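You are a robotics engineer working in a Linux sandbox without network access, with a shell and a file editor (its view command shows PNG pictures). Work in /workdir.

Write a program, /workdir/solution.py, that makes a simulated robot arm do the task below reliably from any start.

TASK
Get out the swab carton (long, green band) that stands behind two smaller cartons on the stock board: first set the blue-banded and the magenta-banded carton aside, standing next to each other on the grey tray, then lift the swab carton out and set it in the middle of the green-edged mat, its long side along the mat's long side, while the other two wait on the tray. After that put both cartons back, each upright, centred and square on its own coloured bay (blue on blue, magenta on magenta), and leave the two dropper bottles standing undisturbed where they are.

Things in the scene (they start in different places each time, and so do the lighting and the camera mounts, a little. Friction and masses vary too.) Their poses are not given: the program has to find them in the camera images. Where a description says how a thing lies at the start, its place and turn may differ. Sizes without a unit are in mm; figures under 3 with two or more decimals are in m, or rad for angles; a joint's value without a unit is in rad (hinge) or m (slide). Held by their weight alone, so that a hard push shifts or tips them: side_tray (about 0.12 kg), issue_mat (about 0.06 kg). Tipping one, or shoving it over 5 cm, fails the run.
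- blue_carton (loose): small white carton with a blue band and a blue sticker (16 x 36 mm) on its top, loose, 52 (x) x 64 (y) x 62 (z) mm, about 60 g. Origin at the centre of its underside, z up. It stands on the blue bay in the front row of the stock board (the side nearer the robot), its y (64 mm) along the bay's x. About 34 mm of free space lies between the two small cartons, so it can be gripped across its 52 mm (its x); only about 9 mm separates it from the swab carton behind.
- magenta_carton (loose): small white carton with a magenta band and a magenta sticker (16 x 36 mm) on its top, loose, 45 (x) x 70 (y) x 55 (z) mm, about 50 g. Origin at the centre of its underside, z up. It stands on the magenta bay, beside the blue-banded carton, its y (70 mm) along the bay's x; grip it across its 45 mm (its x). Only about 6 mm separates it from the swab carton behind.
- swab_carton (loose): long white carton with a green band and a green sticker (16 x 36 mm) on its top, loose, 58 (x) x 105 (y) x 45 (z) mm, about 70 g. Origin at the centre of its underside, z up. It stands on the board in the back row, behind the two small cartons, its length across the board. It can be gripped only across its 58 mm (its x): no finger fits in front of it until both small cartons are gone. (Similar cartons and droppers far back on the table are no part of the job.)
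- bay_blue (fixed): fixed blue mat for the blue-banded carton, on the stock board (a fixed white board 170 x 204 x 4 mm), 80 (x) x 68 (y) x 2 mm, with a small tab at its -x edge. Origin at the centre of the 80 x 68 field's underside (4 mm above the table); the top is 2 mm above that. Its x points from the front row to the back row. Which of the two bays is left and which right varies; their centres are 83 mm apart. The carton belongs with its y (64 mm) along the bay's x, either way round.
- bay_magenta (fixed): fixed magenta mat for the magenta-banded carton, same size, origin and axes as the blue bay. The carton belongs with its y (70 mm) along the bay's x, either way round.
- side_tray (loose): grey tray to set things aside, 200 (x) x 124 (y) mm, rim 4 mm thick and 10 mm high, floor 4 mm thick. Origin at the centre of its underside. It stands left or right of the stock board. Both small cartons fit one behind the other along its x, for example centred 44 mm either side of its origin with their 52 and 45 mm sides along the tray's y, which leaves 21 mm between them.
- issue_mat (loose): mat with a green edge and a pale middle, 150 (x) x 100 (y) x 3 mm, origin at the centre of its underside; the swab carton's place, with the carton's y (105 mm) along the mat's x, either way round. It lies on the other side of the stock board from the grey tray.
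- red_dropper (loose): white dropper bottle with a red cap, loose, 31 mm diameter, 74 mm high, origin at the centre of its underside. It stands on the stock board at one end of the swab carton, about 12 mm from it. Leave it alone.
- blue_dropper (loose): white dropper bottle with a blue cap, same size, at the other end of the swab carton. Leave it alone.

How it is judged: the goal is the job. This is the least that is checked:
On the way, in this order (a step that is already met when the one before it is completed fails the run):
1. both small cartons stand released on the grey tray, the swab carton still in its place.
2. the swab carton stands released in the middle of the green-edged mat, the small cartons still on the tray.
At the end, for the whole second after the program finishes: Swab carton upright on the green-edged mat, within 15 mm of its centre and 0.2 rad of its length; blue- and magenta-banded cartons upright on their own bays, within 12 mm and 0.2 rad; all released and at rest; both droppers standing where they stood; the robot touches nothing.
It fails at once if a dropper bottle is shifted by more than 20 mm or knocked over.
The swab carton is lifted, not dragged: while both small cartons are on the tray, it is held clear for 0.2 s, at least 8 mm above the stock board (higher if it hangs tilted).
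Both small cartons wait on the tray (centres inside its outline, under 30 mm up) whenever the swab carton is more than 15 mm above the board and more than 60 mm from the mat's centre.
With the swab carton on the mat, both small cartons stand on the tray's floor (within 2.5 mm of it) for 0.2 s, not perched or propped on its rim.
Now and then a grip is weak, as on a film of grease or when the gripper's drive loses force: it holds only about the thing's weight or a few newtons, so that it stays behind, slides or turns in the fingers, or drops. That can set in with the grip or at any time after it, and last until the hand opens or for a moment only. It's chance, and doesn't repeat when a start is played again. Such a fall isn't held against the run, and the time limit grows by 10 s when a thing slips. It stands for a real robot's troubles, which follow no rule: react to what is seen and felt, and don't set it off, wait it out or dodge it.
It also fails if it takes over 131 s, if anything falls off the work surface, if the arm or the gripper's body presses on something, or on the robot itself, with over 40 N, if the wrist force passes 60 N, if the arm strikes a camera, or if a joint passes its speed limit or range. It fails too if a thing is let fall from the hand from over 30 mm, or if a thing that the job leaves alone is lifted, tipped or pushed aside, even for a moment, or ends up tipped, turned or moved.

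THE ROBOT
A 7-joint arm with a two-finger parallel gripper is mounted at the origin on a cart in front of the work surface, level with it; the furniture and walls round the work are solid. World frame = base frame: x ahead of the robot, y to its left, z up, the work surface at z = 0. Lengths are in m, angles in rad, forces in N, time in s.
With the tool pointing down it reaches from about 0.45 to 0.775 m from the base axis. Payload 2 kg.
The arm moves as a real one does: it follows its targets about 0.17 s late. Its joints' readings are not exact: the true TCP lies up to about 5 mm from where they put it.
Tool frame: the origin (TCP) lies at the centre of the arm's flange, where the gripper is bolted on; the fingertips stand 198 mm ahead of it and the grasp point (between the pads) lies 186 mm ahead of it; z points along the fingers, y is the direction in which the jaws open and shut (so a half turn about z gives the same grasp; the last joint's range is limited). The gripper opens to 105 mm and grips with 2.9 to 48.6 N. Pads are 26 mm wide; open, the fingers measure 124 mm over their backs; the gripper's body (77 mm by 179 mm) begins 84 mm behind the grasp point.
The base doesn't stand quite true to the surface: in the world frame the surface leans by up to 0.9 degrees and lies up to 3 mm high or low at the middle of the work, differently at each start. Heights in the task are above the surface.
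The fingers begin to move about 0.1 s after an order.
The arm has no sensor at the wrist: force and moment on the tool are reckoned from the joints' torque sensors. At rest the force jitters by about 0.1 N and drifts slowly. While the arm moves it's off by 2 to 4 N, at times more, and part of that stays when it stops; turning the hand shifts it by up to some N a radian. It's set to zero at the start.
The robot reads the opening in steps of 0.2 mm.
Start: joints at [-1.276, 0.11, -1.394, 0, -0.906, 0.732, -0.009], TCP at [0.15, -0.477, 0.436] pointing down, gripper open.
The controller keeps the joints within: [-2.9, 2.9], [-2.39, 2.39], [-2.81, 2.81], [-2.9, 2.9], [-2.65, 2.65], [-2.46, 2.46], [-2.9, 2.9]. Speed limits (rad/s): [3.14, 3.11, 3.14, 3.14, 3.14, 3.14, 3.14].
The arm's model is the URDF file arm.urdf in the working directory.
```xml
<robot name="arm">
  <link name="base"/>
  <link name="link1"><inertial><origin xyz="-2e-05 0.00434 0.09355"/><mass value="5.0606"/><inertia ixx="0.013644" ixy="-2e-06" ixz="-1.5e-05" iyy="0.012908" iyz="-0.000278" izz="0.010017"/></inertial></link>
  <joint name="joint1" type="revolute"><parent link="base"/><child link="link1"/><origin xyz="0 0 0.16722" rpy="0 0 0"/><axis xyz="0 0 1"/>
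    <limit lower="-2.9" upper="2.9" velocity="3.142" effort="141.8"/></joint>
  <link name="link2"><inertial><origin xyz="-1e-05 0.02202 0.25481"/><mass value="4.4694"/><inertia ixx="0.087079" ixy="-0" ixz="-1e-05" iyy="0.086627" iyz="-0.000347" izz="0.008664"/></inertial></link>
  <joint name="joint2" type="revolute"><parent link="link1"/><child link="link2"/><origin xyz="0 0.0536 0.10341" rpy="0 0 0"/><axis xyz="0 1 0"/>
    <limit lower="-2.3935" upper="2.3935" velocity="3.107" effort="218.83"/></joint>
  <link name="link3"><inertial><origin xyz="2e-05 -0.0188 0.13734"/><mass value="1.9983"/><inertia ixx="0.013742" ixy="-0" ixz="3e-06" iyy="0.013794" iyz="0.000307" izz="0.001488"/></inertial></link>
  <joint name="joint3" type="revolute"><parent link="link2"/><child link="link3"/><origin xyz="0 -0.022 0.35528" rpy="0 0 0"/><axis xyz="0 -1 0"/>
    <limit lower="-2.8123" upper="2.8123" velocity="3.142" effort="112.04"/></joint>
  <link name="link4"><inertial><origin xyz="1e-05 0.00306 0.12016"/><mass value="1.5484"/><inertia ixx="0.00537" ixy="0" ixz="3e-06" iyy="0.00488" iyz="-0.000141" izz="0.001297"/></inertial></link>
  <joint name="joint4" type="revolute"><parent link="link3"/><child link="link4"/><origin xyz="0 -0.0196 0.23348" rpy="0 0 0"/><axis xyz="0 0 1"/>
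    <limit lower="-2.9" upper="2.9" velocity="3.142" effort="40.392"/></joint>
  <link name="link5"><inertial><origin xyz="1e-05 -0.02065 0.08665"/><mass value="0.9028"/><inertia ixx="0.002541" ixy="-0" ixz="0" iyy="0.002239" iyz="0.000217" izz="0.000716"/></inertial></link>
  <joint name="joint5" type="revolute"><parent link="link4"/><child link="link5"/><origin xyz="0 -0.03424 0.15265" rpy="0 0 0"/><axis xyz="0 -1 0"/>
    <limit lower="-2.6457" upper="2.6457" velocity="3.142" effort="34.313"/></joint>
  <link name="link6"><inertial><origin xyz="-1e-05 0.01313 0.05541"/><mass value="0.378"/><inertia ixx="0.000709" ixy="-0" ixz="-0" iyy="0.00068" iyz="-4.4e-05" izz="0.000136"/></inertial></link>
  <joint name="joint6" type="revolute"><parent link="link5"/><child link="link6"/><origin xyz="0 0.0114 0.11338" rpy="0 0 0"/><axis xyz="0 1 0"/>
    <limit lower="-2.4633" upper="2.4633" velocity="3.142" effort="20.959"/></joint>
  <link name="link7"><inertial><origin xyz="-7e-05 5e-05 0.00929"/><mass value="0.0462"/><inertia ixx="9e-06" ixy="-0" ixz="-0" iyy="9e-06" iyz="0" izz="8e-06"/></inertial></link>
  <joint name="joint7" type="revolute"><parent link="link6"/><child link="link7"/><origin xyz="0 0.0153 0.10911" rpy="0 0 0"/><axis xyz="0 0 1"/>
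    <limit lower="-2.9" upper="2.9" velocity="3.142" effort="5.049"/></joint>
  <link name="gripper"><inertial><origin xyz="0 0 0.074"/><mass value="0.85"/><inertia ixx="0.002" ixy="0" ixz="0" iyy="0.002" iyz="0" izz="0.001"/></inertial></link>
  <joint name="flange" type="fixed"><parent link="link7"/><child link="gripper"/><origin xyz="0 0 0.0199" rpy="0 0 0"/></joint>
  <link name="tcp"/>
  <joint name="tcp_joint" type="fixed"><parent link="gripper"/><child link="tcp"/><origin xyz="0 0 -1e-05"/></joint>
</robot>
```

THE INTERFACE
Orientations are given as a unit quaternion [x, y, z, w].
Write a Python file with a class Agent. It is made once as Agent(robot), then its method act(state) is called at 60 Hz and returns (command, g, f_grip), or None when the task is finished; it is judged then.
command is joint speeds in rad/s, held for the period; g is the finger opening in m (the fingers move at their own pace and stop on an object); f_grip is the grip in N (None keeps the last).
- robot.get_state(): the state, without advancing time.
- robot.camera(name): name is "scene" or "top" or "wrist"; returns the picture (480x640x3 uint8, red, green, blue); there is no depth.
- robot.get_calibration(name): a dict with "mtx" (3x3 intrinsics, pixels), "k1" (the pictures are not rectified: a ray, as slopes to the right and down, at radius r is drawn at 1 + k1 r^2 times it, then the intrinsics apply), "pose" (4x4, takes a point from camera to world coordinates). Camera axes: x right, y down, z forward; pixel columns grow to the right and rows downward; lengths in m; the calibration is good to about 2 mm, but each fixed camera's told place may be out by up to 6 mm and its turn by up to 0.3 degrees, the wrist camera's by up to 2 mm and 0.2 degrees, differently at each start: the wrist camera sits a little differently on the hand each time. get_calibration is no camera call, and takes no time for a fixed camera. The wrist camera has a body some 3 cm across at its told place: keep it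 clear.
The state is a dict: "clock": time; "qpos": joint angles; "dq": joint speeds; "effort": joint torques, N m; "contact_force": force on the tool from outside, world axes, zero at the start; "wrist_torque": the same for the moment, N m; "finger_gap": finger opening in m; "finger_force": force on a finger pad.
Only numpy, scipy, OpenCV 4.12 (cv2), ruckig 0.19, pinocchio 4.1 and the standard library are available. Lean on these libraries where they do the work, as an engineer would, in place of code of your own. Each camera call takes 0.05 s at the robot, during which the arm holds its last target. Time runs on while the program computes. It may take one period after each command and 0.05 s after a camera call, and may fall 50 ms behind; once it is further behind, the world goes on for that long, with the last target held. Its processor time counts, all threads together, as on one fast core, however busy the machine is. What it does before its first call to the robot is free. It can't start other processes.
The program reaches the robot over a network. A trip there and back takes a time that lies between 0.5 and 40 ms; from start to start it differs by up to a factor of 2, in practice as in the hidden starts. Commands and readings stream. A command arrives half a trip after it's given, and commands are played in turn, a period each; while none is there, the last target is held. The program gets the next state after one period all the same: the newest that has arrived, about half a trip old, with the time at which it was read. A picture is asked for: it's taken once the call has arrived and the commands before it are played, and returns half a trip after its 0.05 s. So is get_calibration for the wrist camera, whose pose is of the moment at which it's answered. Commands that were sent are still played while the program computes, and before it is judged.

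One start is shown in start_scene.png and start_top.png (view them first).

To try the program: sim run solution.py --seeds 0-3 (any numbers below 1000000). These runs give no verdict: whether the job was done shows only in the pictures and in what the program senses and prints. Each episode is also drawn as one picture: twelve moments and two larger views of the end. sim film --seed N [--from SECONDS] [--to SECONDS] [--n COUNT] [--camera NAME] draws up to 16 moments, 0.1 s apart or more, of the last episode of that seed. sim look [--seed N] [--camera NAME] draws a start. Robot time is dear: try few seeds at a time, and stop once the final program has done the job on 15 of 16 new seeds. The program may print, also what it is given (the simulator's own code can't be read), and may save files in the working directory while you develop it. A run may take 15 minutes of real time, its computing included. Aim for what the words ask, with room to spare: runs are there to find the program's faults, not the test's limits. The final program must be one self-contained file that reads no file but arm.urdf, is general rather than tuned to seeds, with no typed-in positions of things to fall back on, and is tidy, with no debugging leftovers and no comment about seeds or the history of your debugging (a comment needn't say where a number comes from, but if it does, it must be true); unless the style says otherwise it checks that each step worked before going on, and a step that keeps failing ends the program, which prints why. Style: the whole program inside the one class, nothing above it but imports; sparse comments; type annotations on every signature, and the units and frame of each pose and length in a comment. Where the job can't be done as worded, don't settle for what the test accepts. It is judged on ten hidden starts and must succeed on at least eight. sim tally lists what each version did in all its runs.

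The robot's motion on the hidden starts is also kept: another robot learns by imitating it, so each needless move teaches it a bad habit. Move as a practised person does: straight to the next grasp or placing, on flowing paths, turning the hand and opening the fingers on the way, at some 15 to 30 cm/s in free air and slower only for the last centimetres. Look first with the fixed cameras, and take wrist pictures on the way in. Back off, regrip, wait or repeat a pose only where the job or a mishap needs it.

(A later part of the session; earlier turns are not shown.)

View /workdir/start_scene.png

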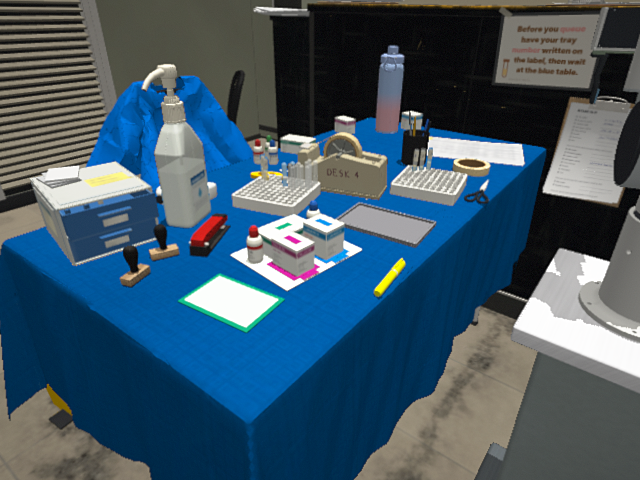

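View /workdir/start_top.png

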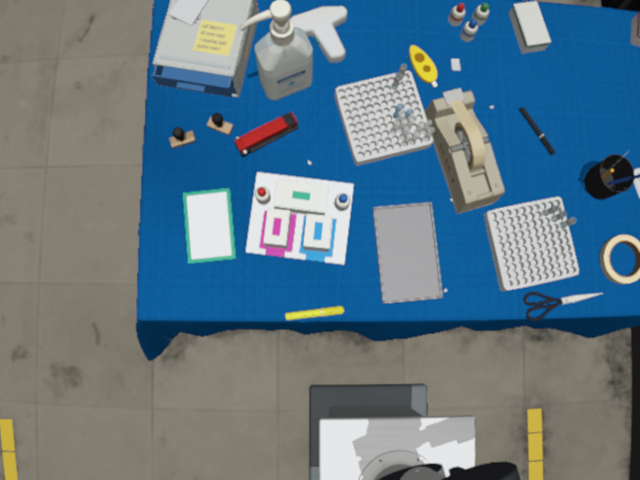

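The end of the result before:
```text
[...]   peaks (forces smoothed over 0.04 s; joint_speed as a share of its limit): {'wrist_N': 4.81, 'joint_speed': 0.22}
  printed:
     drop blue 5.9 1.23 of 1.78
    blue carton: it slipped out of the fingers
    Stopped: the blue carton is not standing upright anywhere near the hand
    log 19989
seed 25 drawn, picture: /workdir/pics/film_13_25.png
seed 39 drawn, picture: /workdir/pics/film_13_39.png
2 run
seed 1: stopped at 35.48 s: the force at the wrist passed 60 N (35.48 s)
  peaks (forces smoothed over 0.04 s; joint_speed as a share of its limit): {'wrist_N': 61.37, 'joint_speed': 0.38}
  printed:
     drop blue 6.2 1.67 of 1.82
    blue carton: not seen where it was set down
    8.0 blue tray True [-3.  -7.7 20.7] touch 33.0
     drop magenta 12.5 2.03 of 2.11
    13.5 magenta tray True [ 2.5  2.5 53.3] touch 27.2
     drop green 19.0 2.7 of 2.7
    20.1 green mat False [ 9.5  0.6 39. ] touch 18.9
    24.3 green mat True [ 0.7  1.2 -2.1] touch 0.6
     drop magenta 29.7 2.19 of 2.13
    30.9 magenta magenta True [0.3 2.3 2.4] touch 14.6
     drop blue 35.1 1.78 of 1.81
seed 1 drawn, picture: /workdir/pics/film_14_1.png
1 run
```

```bash
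cd /workdir; a=$(sim film --seed 1 --from 34.8 --to 35.5 --n 8 --camera wrist|cut -d' ' -f2); b=$(sim film --seed 25 --from 5.3 --to 6.1 --n 8 --camera wrist|cut -d' ' -f2); c=$(sim film --seed 39 --from 5.9 --to 6.7 --n 8 --camera wrist|cut -d' ' -f2); python3 -c "
import cv2,numpy as np
cv2.imwrite('m.png',np.vstack([cv2.resize(cv2.imread(f),None,fx=.8,fy=.8) for f in '$a $b $c'.split()]))"; python3 l.py 19989 5.9 6.6 1
```

View /workdir/m.png

```text
5.908 [506.9 362.5  81.5] [497.7 327.3  84.1] [-1.2 -0.9 -0.8] g 40 51.9 16.0 cpu 0
5.925 [507.9 365.6  81.5] [498.5 330.5  84.1] [-1.   0.  -0.7] g 40 51.9 16.0 cpu 1
5.942 [508.9 368.7  81.5] [499.4 333.6  84.1] [-1.3 -0.2 -0.7] g 40 51.9 16.0 cpu 0
5.958 [509.9 371.8  81.4] [500.3 336.8  84.1] [-1.3 -0.5 -0.8] g 40 51.9 16.0 cpu 1
5.975 [511.  374.9  81.4] [501.1 339.9  84. ] [-1.4 -0.6  0. ] g 40 51.9 16.0 cpu 0
5.992 [512.  378.   81.4] [502.  343.1  84. ] [-1.9 -1.5 -0.1] g 40 51.9 16.0 cpu 0
6.008 [513.1 381.2  81.4] [503.  346.2  84. ] [-2.2 -1.1 -0.6] g 40 51.9 16.0 cpu 0
6.025 [514.1 384.3  81.3] [503.9 349.4  84. ] [-2.5 -1.1 -0.4] g 40 52.1 1.1 cpu 0
6.042 [515.2 387.4  81.3] [504.9 352.5  84. ] [-2.  -1.4 -0. ] g 40 52.6 0.0 cpu 0
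6.058 [516.2 390.5  81.3] [505.9 355.7  84. ] [-2.3 -0.7 -0.7] g 40 52.8 0.0 cpu 0
6.075 [517.3 393.6  81.3] [506.8 358.8  83.9] [-1.9 -1.2 -1.2] g 40 53.1 0.0 cpu 0
6.092 [518.3 396.6  81.2] [507.8 361.9  83.9] [-1.4 -1.5 -1.6] g 40 53.1 0.0 cpu 0
6.108 [519.3 399.6  81.2] [508.8 365.   83.9] [-1.4 -1.1 -1.6] g 40 53.3 0.0 cpu 0
6.125 [520.3 402.6  81.2] [509.9 368.2  83.9] [-1.5 -1.1 -1.1] g 40 53.3 0.0 cpu 0
6.142 [521.2 405.4  81.2] [510.9 371.3  83.9] [-1.8 -0.7 -0.5] g 40 53.4 0.0 cpu 0
6.158 [522.1 408.1  81.1] [511.9 374.4  83.9] [-2.  -1.7 -0.3] g 40 53.4 0.0 cpu 1
6.175 [522.9 410.6  81.1] [512.9 377.5  83.9] [-1.7 -1.3 -0.1] g 40 53.4 0.0 cpu 9
6.258 [523.7 412.9  81.1] [518.1 392.8  83.8] [-1.6 -0.9  0.8] g 40 50.7 0.3 cpu 0
6.275 [524.4 415.   83.8] [519.  395.6  83.8] [-1.3  0.5  0.9] g 40 48.7 0.1 cpu 0
6.292 [525.  416.8  83.8] [519.9 398.2  83.7] [-1.6  0.9  0.4] g 40 46.5 0.1 cpu 1
6.308 [525.5 418.2  83.8] [520.7 400.4  83.5] [-2.   0.6  0.4] g 40 44.5 0.0 cpu 0
6.325 [525.9 419.4  83.8] [521.3 402.4  83.4] [-1.7 -0.2 -0. ] g 40 43.2 0.0 cpu 0
6.342 [526.3 420.3  83.8] [521.8 404.1  83.3] [-1.6 -0.3 -0.2] g 40 42.3 0.0 cpu 0
6.358 [526.6 421.1  83.8] [522.2 405.6  83.1] [-2.2 -0.6  0.4] g 40 41.7 0.0 cpu 0
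6.375 [526.8 421.7  83.8] [522.5 407.1  83.2] [-2.  -0.5  0.2] g 40 41.2 0.0 cpu 1
6.392 [527.  422.2  83.8] [522.8 408.5  83.3] [-2.1 -0.6  0.2] g 40 40.8 0.0 cpu 0
6.408 [527.1 422.6  83.8] [523.2 410.   83.6] [-2.3 -0.2 -0. ] g 40 40.5 0.0 cpu 0
6.425 [527.2 422.9  83.8] [523.7 411.5  83.9] [-2.4 -0.4  0.1] g 40 40.3 0.0 cpu 0
6.442 [527.3 423.1  83.8] [524.3 413.1  84.2] [-2.1 -0.3  0.2] g 40 40.3 0.0 cpu 0
6.458 [527.3 423.3  83.8] [524.9 414.6  84.6] [-2.4 -0.5  0.1] g 40 40.2 0.1 cpu 0
6.475 [527.3 423.4  83.8] [525.4 416.   84.9] [-2.  -0.2  0.3] g 40 40.2 0.0 cpu 1
6.492 [527.3 423.4  83.8] [526.  417.3  85.2] [-2.  -0.7  0.3] g 40 40.2 0.0 cpu 1
6.508 [527.3 423.4  83.8] [526.5 418.5  85.4] [-2.2 -0.9  0.7] g 40 40.2 0.0 cpu 1
6.525 [527.3 423.4  83.8] [526.9 419.6  85.6] [-2.4 -0.6  0.9] g 74 40.0 0.0 cpu 0
6.542 [527.3 423.4  83.8] [527.2 420.5  85.6] [-1.9 -0.6  1.1] g 74 40.0 0.0 cpu 0
6.558 [527.3 423.4  83.8] [527.5 421.2  85.7] [-1.6 -0.6  1.2] g 74 40.0 0.0 cpu 0
6.575 [527.3 423.4  83.8] [527.6 421.8  85.7] [-1.6 -0.4  1.3] g 74 40.0 0.0 cpu 0
6.592 [527.3 423.4  83.8] [527.7 422.3  85.6] [-1.4 -0.4  1.1] g 74 40.0 0.0 cpu 0
```

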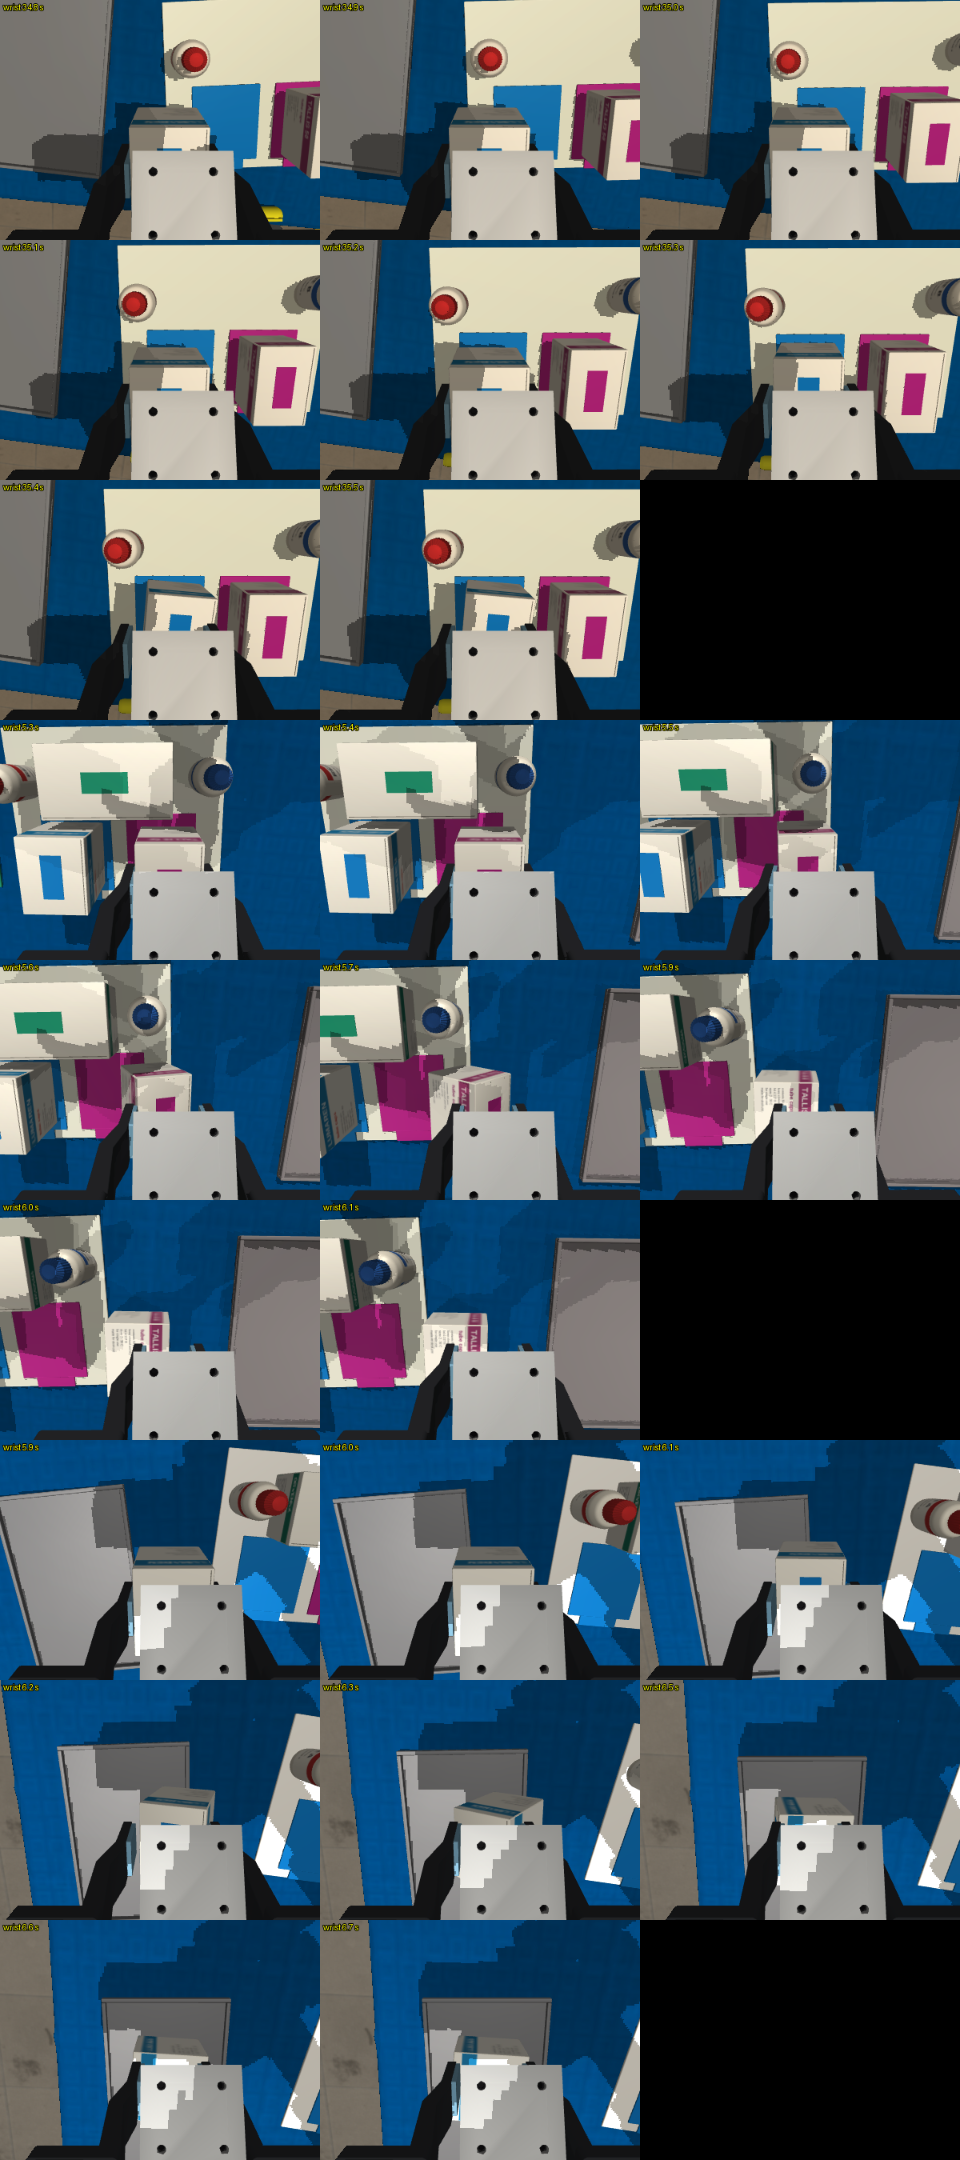

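```bash
cd /workdir; sed -i 's/CARRY_LIFT = 0.033/CARRY_LIFT = 0.045/' solution.py; cat > weak.txt <<'E'

L2=Agent
class Agent(L2):
    w=False
    def track_load(s,n):
        w=s.state['finger_force']<12
        if w!=s.w: print(f"   force {s.state['clock']:.2f} {s.state['finger_force']:.1f} gap {s.state['finger_gap']*1e3:.1f}")
        s.w=w
        yield from super().track_load(n)
E
cat solution.py wrap.txt weak.txt > dev.py; sim run dev.py --seeds 100-107 | grep -v drawn
```

```text
seed 100: stopped at 19.56 s: the force at the wrist passed 60 N (19.56 s)
  peaks (forces smoothed over 0.04 s; joint_speed as a share of its limit): {'wrist_N': 60.07, 'joint_speed': 0.26}
  printed:
    magenta carton: not seen under the hand
    4.4 magenta tray False [ -77.6  168.6 -339.6] touch None
    magenta carton: not seen where it was set down
    9.5 magenta tray True [ 3.1 -0.2 -3. ] touch 29.3
    blue carton: not seen under the hand
    11.7 blue tray False [  28.3  262.5 -311.2] touch 29.3
    blue carton: not seen where it was set down
    17.1 blue tray True [ 1.8 -0.1 -0.9] touch 30.1
seed 101: ran (39.51 s, 0.15 s of it while the program computed)
  peaks (forces smoothed over 0.04 s; joint_speed as a share of its limit): {'wrist_N': 15.37, 'joint_speed': 0.4}
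  printed:
    8.8 magenta tray True [2.5 1.4 2.7] touch -6.7
    16.3 blue tray True [ 3.1  1.3 -4. ] touch -7.9
    24.0 green mat True [ 1.5 -0.3 -0.1] touch 0.6
    31.5 blue blue True [ 1.2  0.2 -1.9] touch 0.9
    38.0 magenta magenta True [0.9 0.3 1.1] touch 1.0
    log 72797
seed 102: ran (37.45 s, 0.05 s of it while the program computed)
  peaks (forces smoothed over 0.04 s; joint_speed as a share of its limit): {'wrist_N': 19.89, 'joint_speed': 0.36}
  printed:
    8.1 blue tray True [ 3.   0.1 -0.7] touch -3.0
    14.8 magenta tray True [ 2.  -0.1  3.2] touch -2.3
    22.5 green mat True [1.4 0.6 1.2] touch 0.3
    29.9 magenta magenta True [ 0.9  0.6 -0.2] touch 1.2
    35.9 blue blue True [ 0.4  0.7 -0.1] touch 1.5
    log 64836
seed 103: ran (40.65 s, 0.08 s of it while the program computed)
  peaks (forces smoothed over 0.04 s; joint_speed as a share of its limit): {'wrist_N': 18.3, 'joint_speed': 0.4}
  printed:
    8.9 magenta tray True [ 1.4 -1.   0.2] touch -0.2
    16.2 blue tray True [ 1.  -1.   0.7] touch -0.1
    24.4 green mat True [ 1.3 -0.  -3.4] touch 0.3
    32.1 blue blue True [-0.1 -0.5 -1.7] touch 2.4
    39.1 magenta magenta True [-0.5 -0.7 -0.2] touch 2.1
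    log 35152
seed 104: ran (37.98 s, 0.07 s of it while the program computed)
  peaks (forces smoothed over 0.04 s; joint_speed as a share of its limit): {'wrist_N': 14.58, 'joint_speed': 0.37}
  printed:
    8.4 blue tray True [0.4 1.6 5.2] touch 0.3
    14.8 magenta tray True [ 1.1  1.6 -0.2] touch 2.6
    23.1 green mat True [3.3 0.1 6.1] touch -1.5
    30.5 magenta magenta True [ 0.8  0.7 -0.8] touch 1.6
    36.4 blue blue True [ 1.1  0.7 -3.7] touch 1.6
    log 7128
seed 105: ran (38.7 s, 0.05 s of it while the program computed)
  peaks (forces smoothed over 0.04 s; joint_speed as a share of its limit): {'wrist_N': 34.22, 'joint_speed': 0.4}
  printed:
    9.0 magenta tray True [ 1.1 -0.2 -0.4] touch -3.0
    16.4 blue tray True [ 0.3 -2.1 -2.2] touch -2.4
    23.8 green mat True [-1.4 -2.8 -2.2] touch 13.1
    30.9 blue blue True [-5.8  0.6 -1.1] touch 18.7
       force 35.68 9.4 gap 44.9
    37.1 magenta magenta True [-5.9  0.9 -6. ] touch 15.2
    log 90722
seed 106: ran (37.16 s, 0.05 s of it while the program computed)
  peaks (forces smoothed over 0.04 s; joint_speed as a share of its limit): {'wrist_N': 16.48, 'joint_speed': 0.39}
  printed:
       force 4.65 9.7 gap 44.9
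       force 4.88 16.0 gap 44.9
    8.3 magenta tray True [ 0.7 -0.1  0.2] touch 2.7
    14.7 blue tray True [-0.3 -0.3 -3.7] touch 0.5
    22.3 green mat True [3.1 0.6 1.7] touch 0.0
    29.4 blue blue True [0.9 0.5 0.5] touch 1.4
    35.6 magenta magenta True [ 0.9 -0.2  1. ] touch 0.7
    log 61850
seed 107: ran (42.75 s, 0.07 s of it while the program computed)
  peaks (forces smoothed over 0.04 s; joint_speed as a share of its limit): {'wrist_N': 18.55, 'joint_speed': 0.4}
  printed:
    8.6 magenta tray True [1.9 0.8 2.4] touch -1.1
       force 11.37 12.0 gap 51.9
    blue carton: it slipped out of the fingers
    13.2 blue tray False [  39.1 -325.1  178.8] touch -1.1
       force 14.78 16.0 gap 51.9
    19.2 blue tray True [ 1.3  0.6 -4.2] touch 0.0
    26.9 green mat True [ 3.  -0.4  0.4] touch -0.5
    34.5 blue blue True [ 1.3 -0.1  7.2] touch 1.0
    41.2 magenta magenta True [ 0.2 -0.1 -2.8] touch 1.4
    log 90397
8 run
```

```bash
cd /workdir; python3 l.py 90722; python3 l.py 72797 | head -24; cp $(sim film --seed 100 --from 2.8 --to 19.5 --n 16 --camera wrist|cut -d' ' -f2) m2.png; python3 v.py 90722 2 6 10 11 12 13 14 15 18
```

View /workdir/m2.png

View /workdir/m.png

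```text
0.06 look 0 top 0.05
0.06   carton blue [ 0.4831  0.1077  0.066  -0.1216 -0.    ]
0.06   carton magenta [ 0.4976  0.1914  0.059  -0.1687 -0.    ]
0.06   carton green [0.559  0.139  0.049  1.4103 0.    ]
3.03 look 1 wrist 0.058
3.03   carton blue [ 0.473   0.1005  0.0596 -0.1411 -0.    ]
3.03   carton magenta None
3.03   carton green [0.5512 0.1333 0.0383 1.4192 0.    ]
3.38 look 2 wrist 0.067
3.38   carton blue [ 0.4698  0.0958  0.0464 -0.1258 -0.    ]
3.38   carton magenta [ 0.4857  0.187   0.0429 -0.1563 -0.    ]
3.38   carton green [0.5514 0.132  0.0419 1.4231 0.    ]
3.38   carton magenta [ 0.4855  0.1871  0.0422 -0.1575 -0.    ]
4.64 look 3 wrist 0.058
4.64   sag -0.010499999999999978
4.64 route 0.022 [  6.   9.  22.  32.  43.  54.  82. 108. 130. 149. 165. 176.]
6.53 look 4 wrist 0.058
6.53   place tray [0.0014 0.0043 0.     0.0075 0.    ]
6.53   sag -0.010499999999999978
9.00 look 5 wrist 0.067
9.00 stands magenta tray True [ 0.0011 -0.0002  0.     -0.0004 -0.0012]
10.56 look 6 wrist 0.058
10.56   carton blue [ 0.4718  0.0944  0.0489 -0.1263 -0.    ]
11.73 look 7 wrist 0.058
11.73   sag -0.015999999999999983
11.73 route 0.016 [ 7. 10. 16. 22. 29. 49. 72. 47. 30. 28. 27. 26.]
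14.00 look 8 wrist 0.067
14.00   place tray [0. 0. 0. 0. 0.]
14.00   sag -0.015999999999999983
16.36 look 9 wrist 0.058
16.36 stands blue tray True [ 0.0003 -0.0021  0.     -0.0022 -0.0012]
18.17 look 10 wrist 0.058
18.17   carton green [0.5508 0.1335 0.0439 1.4216 0.    ]
19.42 look 11 wrist 0.067
19.42   sag -0.008499999999999976
19.42 route 0.042 [ 11.  14.  23.  29.  28.  26.  28.  26.  40.  58.  78. 100.]
22.11 look 12 wrist 0.058
22.11   place mat [ 0.0066 -0.0077  0.      0.0102  0.    ]
22.11   sag -0.008999999999999977
23.83 look 13 wrist 0.058
23.83 stands green mat True [-0.0014 -0.0028  0.     -0.0022 -0.002 ]
26.07 look 14 wrist 0.067
26.07   carton blue [0.4649 0.4302 0.0652 0.1188 0.    ]
27.14 look 15 wrist 0.058
27.14   sag -0.007999999999999976
27.14 route 0.03 [22. 23. 26. 37. 53. 67. 52. 50. 49. 51. 41. 31.]
29.38 look 16 wrist 0.058
29.38   place blue [ 0.0004 -0.0059  0.     -0.0339  0.    ]
29.38   sag -0.007999999999999976
30.88 look 17 wrist 0.067
30.88 stands blue blue True [-0.0058  0.0006  0.     -0.0011 -0.0024]
32.47 look 18 wrist 0.067
32.47   carton magenta [0.5583 0.4419 0.0561 0.1198 0.    ]
33.59 look 19 wrist 0.058
33.59   sag -0.010999999999999979
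33.59 route 0.016 [182. 161. 136. 109.  81.  52.  36.  25.  23.  24.  25.  29.]
35.53 look 20 wrist 0.058
35.53   place magenta [-0.0017 -0.0077  0.      0.0103  0.    ]
35.53   sag -0.010999999999999979
37.15 look 21 wrist 0.067
37.15 stands magenta magenta True [-0.0059  0.0009  0.     -0.006  -0.0027]
0.06 look 0 top 0.058
0.06   carton blue [0.516  0.0515 0.066  0.0423 0.    ]
0.06   carton magenta [0.5139 0.1371 0.059  0.0436 0.    ]
0.06   carton green [ 0.5863  0.0962  0.049  -1.5277 -0.    ]
2.91 look 1 wrist 0.05
2.91   carton blue [0.511  0.053  0.0615 0.0613 0.    ]
2.91   carton magenta [0.5086 0.1397 0.0536 0.0691 0.    ]
2.91   carton green [ 0.5824  0.0983  0.0429 -1.5141 -0.    ]
3.25 look 2 wrist 0.058
3.25   carton blue [0.5112 0.0519 0.0627 0.0582 0.    ]
3.25   carton magenta [0.5088 0.1383 0.0548 0.0671 0.    ]
3.25   carton green [ 0.5824  0.0973  0.045  -1.5137 -0.    ]
3.25   carton magenta [0.5088 0.1383 0.0549 0.0673 0.    ]
4.43 look 3 wrist 0.05
4.43   sag -0.007999999999999976
4.43 route 0.049 [  7.  11.  17.  30.  36.  49.  47.  65.  83. 100. 114. 124.]
6.14 look 4 wrist 0.058
6.14   place tray [ 0.001  -0.0004  0.      0.0035  0.    ]
6.14   sag -0.0074999999999999754
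8.82 look 5 wrist 0.05
8.82 stands magenta tray True [ 0.0025  0.0014  0.      0.0027 -0.0015]
10.23 look 6 wrist 0.058
10.23   carton blue [0.5114 0.0548 0.063  0.059  0.    ]
11.37 look 7 wrist 0.05
```

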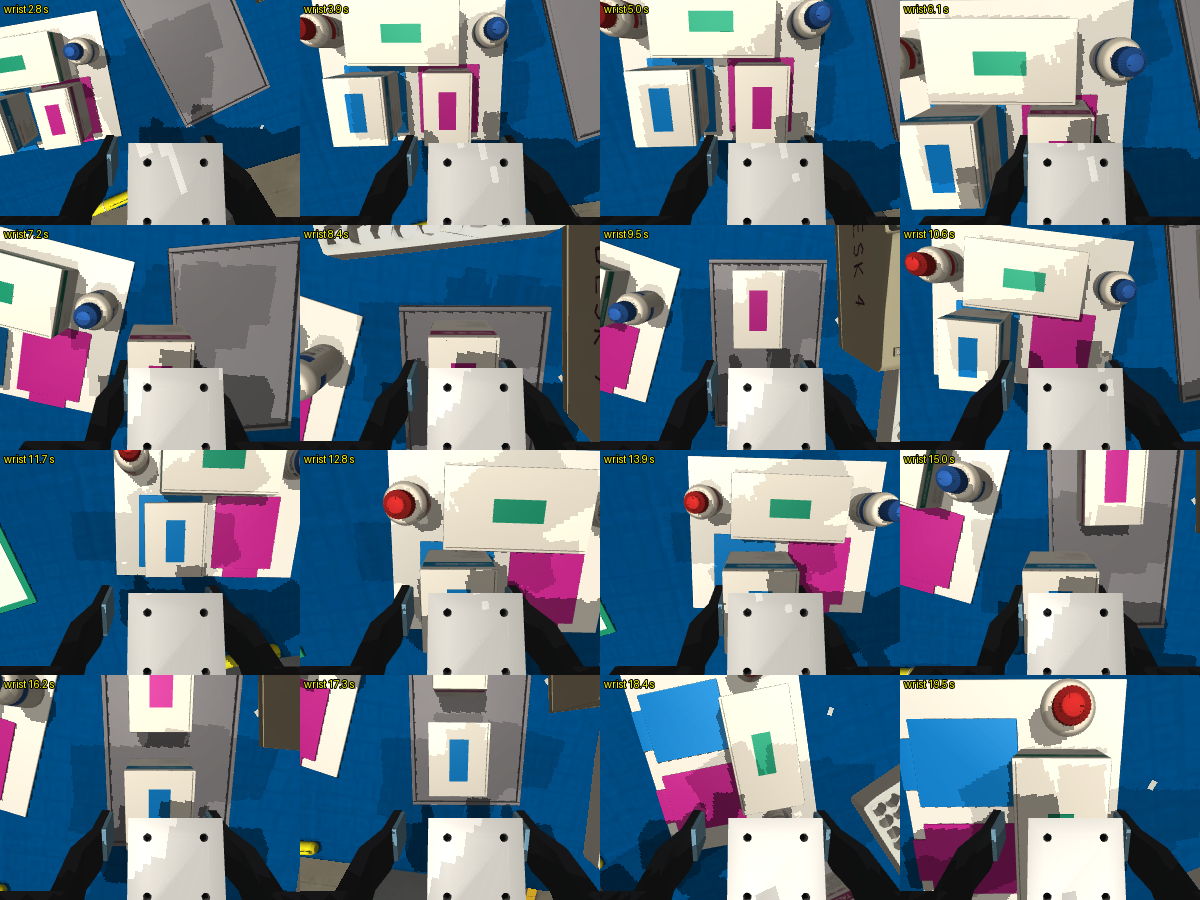

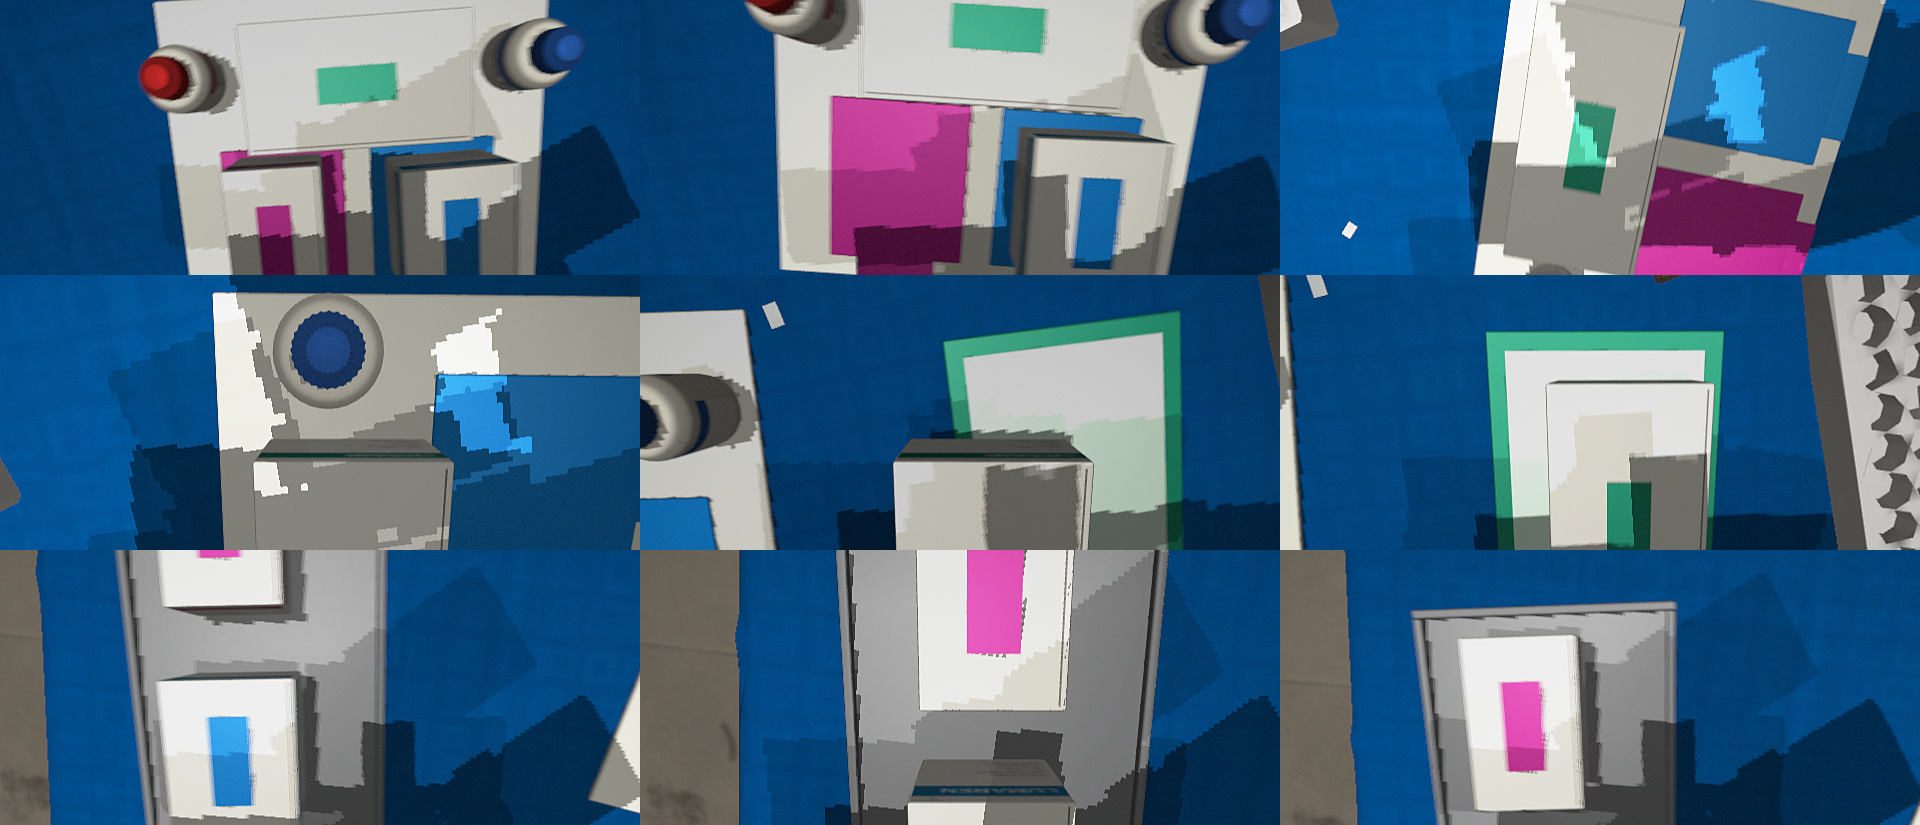

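```bash
cd /workdir; python3 - <<'E'
s=open('solution.py').read()
def R(a,b):
    global s
    assert s.count(a)==1,(a,s.count(a)); s=s.replace(a,b)
def B(x,y,t):
    global s
    a=s.index(x);b=s.index(y,a);s=s[:a]+t+s[b:]
B("    def register(","    def refine_place(",'''    def register(self, view: dict, play: float) -> None:
        """Shifts what the top camera found onto what the wrist camera sees, by up to `play` [m] in height."""
        seen = {name: self.find_carton(view, name, pose[2], play) for name, pose in self.cartons.items()}
        shifts = [pose[:3] - self.cartons[name][:3] for name, pose in seen.items() if pose is not None]
        if shifts:
            for pose in [*self.cartons.values(), *self.places.values(), *self.droppers]:
                pose[:3] += np.median(shifts, axis=0)

''')
R("self.BOARD_TOP + size[2], (0, 1, 3))","self.BOARD_TOP + self.PLACES.get(name, [0.0])[-1] + size[2])")
B("        if not self.registered:\n            yield from self.follow(0.5)","    def open_for(",'''        if not self.registered:
            yield from self.follow(0.45)
            self.register(self.look("wrist"), 0.0)
            self.move([self.hover(self.cartons[name])], overlap=np.inf)
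        arrival = self.time + self.time_left()
        self.move([self.cartons[name] - self.UP * self.GRASP_DEPTH], 0.16, overlap=0.25)
        # The hand is slowest, and the picture sharpest, where the path turns downward.
        yield from self.wait(lambda: self.time > arrival - 0.03, np.inf)
        view = self.look("wrist")
        if not self.registered:
            self.register(view, 0.007)
            self.registered = True
        seen = self.find_carton(view, name, self.cartons[name][2])
        if seen is None or self.apart(seen, self.cartons[name]) > 0.010:
            raise self.Failure("not seen under the hand")
        self.cartons[name] = self.facing(seen, above[3])
        self.move([self.cartons[name] - self.UP * self.GRASP_DEPTH], overlap=np.inf)
        yield from self.follow()

''')
R('''        above = self.hover(self.facing(self.cartons[name], goal[3] + 0.7 * np.sin(heading - goal[3])))
''','''        self.cartons[name] = self.facing(self.cartons[name], goal[3] + 0.7 * np.sin(heading - goal[3]))
        above = self.hover(self.cartons[name])
''')
R('''        for _ in range(self.TRIES):
            try:
''','''        for _ in range(self.TRIES):
            if self.finger_room(name) < 0.006:
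                raise self.Failure(f"there is no room for a finger beside the {name} carton")
            try:
''')
R('''                self.cartons[name][2] = down[2] + self.GRASP_DEPTH
''','''                if abs(self.target()[2] - down[2]) < 0.009 - slid:
                    self.places[place][2] += self.target()[2] - down[2]
                self.cartons[name][2] = self.goal(name, place, slot)[2]
''')
R("down - self.UP * 0.012]","down - self.UP * 0.018]")
R("abs(pose[2] - known[2]) < 0.008","abs(pose[2] - known[2]) < 0.012")
R("(0.007, 0.08)","(0.008, 0.10)")
R("STAND_OFF = 0.028","STAND_OFF = 0.034")
R("cv2.GaussianBlur(drops, (7, 1), 0)","cv2.GaussianBlur(drops, (15, 1), 0)");R("peaks[:, None]) <= 4","peaks[:, None]) <= 8");R("< 1.5\n","< 2.0\n")
B("    def find_carton(","    def band_depth(",'''    def find_carton(self, view: dict, name: str, height: float, play: float = 0.0) -> np.ndarray | None:
        """World pose of a carton from its sticker, whose world height is known to within `play` [m]."""
        surround, _ = self.outline(tuple(np.add(self.STICKER, 0.014)), 6, 0.8)
        eye = view["pose"][:3, 3]
        for rough in self.rectangles(view, self.hue_mask(view, name), self.STICKER, height, 0.4):
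            pose = self.fit(view, rough, self.STICKER, name, 0.007, (0, 1, 2, 3))
            if pose is None:
                continue
            rgb = self.colours(view, surround[None] @ self.frame_of(pose)[:3, :3].T + pose[:3])[0]
            if np.mean(rgb.min(axis=1) < 0.65 * rgb.max(axis=1)) < 0.15:
                level = np.clip(pose[2], height - play, height + play)
                pose[:3] = eye + (pose[:3] - eye) * (level - eye[2]) / (pose[2] - eye[2])
                return pose
        return None

''')
R("name, top)","name, top, 0.004)")
open('solution.py','w').write(s)
import pickle,numpy as np
from solution import Agent
np.set_printoptions(precision=4,suppress=True,linewidth=200)
a=Agent.__new__(Agent)
L,V,E=pickle.load(open('data/r_90722.pkl','rb'))
for i,v in enumerate(V):
    for n in a.CARTONS:
        p=a.find_carton(v,n,a.CARTONS[n][2]+.004)
        if p is not None: print(i,n,p,a.find_carton(v,n,a.CARTONS[n][2]+.004,1)[2].round(4))
D=pickle.load(open('data/p_106301635.pkl','rb'))
import cv2
cv2.imwrite('m.png',np.hstack([cv2.resize(D['top'][0][60:260,340:560,::-1],None,fx=4,fy=4),cv2.resize(D['scene'][0][80:280,220:440,::-1],None,fx=4,fy=4)]))
E
python3 t3.py | grep -c "|"; python3 t3.py | grep not; cat solution.py wrap.txt weak.txt > dev.py; sim run dev.py --seeds 100,105 | grep -v drawn
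```

View /workdir/m.png

```text
0 blue [ 0.4832  0.1077  0.066  -0.1345 -0.    ] -0.0194
0 magenta [ 0.4977  0.1914  0.059  -0.1608 -0.    ] -0.0213
0 green [0.559  0.1389 0.049  1.4115 0.    ] -0.0451
1 magenta [ 0.5101  0.1382  0.059  -0.0745 -0.    ] -0.0178
1 green [0.5512 0.1307 0.049  1.4192 0.    ] 0.0404
2 blue [ 0.4762  0.0999  0.066  -0.1268 -0.    ] 0.0453
2 magenta [ 0.49    0.1844  0.059  -0.1567 -0.    ] 0.0404
2 green [0.5514 0.1324 0.049  1.4221 0.    ] 0.0429
3 green [0.5514 0.1309 0.049  1.4206 0.    ] 0.0482
5 magenta [0.5575 0.4396 0.059  0.112  0.    ] 0.055
6 blue [ 0.4764  0.0987  0.066  -0.1256 -0.    ] 0.0497
6 green [0.5516 0.1314 0.049  1.4232 0.    ] 0.0432
7 green [0.5514 0.1313 0.049  1.419  0.    ] 0.0484
8 magenta [0.5569 0.441  0.059  0.1164 0.    ] 0.0488
10 green [0.5507 0.1329 0.049  1.4185 0.    ] 0.0427
13 green [ 0.48   -0.1094  0.049  -0.0628 -0.    ] 0.0439
14 blue [0.4651 0.4303 0.066  0.1201 0.    ] 0.0645
15 magenta [0.5585 0.4402 0.059  0.1197 0.    ] 0.0582
18 magenta [0.5588 0.4416 0.059  0.1172 0.    ] 0.0559
50
seed 100: ran (37.32 s, 0.05 s of it while the program computed)
  peaks (forces smoothed over 0.04 s; joint_speed as a share of its limit): {'wrist_N': 13.78, 'joint_speed': 0.32}
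  printed:
    8.3 magenta tray True [-0.3 -0.3 -3.7] touch 1.0
    14.9 blue tray True [ 0.3 -0.6 -0.2] touch 1.0
    22.4 green mat True [-0.9  0.3 -5.6] touch 1.0
    29.6 blue blue True [ 0.2  1.4 -5.1] touch 1.0
       force 32.98 9.0 gap 44.9
       force 33.08 16.0 gap 44.9
    35.8 magenta magenta True [-1.8  1.3 -4.2] touch 12.2
    log 88845
seed 105: ran (39.87 s, 0.05 s of it while the program computed)
  peaks (forces smoothed over 0.04 s; joint_speed as a share of its limit): {'wrist_N': 18.15, 'joint_speed': 0.4}
  printed:
    8.8 magenta tray True [ 0.6 -1.  -2.7] touch 1.0
    15.9 blue tray True [ 2.5 -0.7 -2.8] touch 1.0
    23.8 green mat True [ 1.5 -2.  -2.6] touch 1.0
    31.5 blue blue True [-1.1 -1.  -0.1] touch 1.0
    38.3 magenta magenta True [-1.2 -1.3 -0.5] touch 1.0
    log 90722
2 run
```

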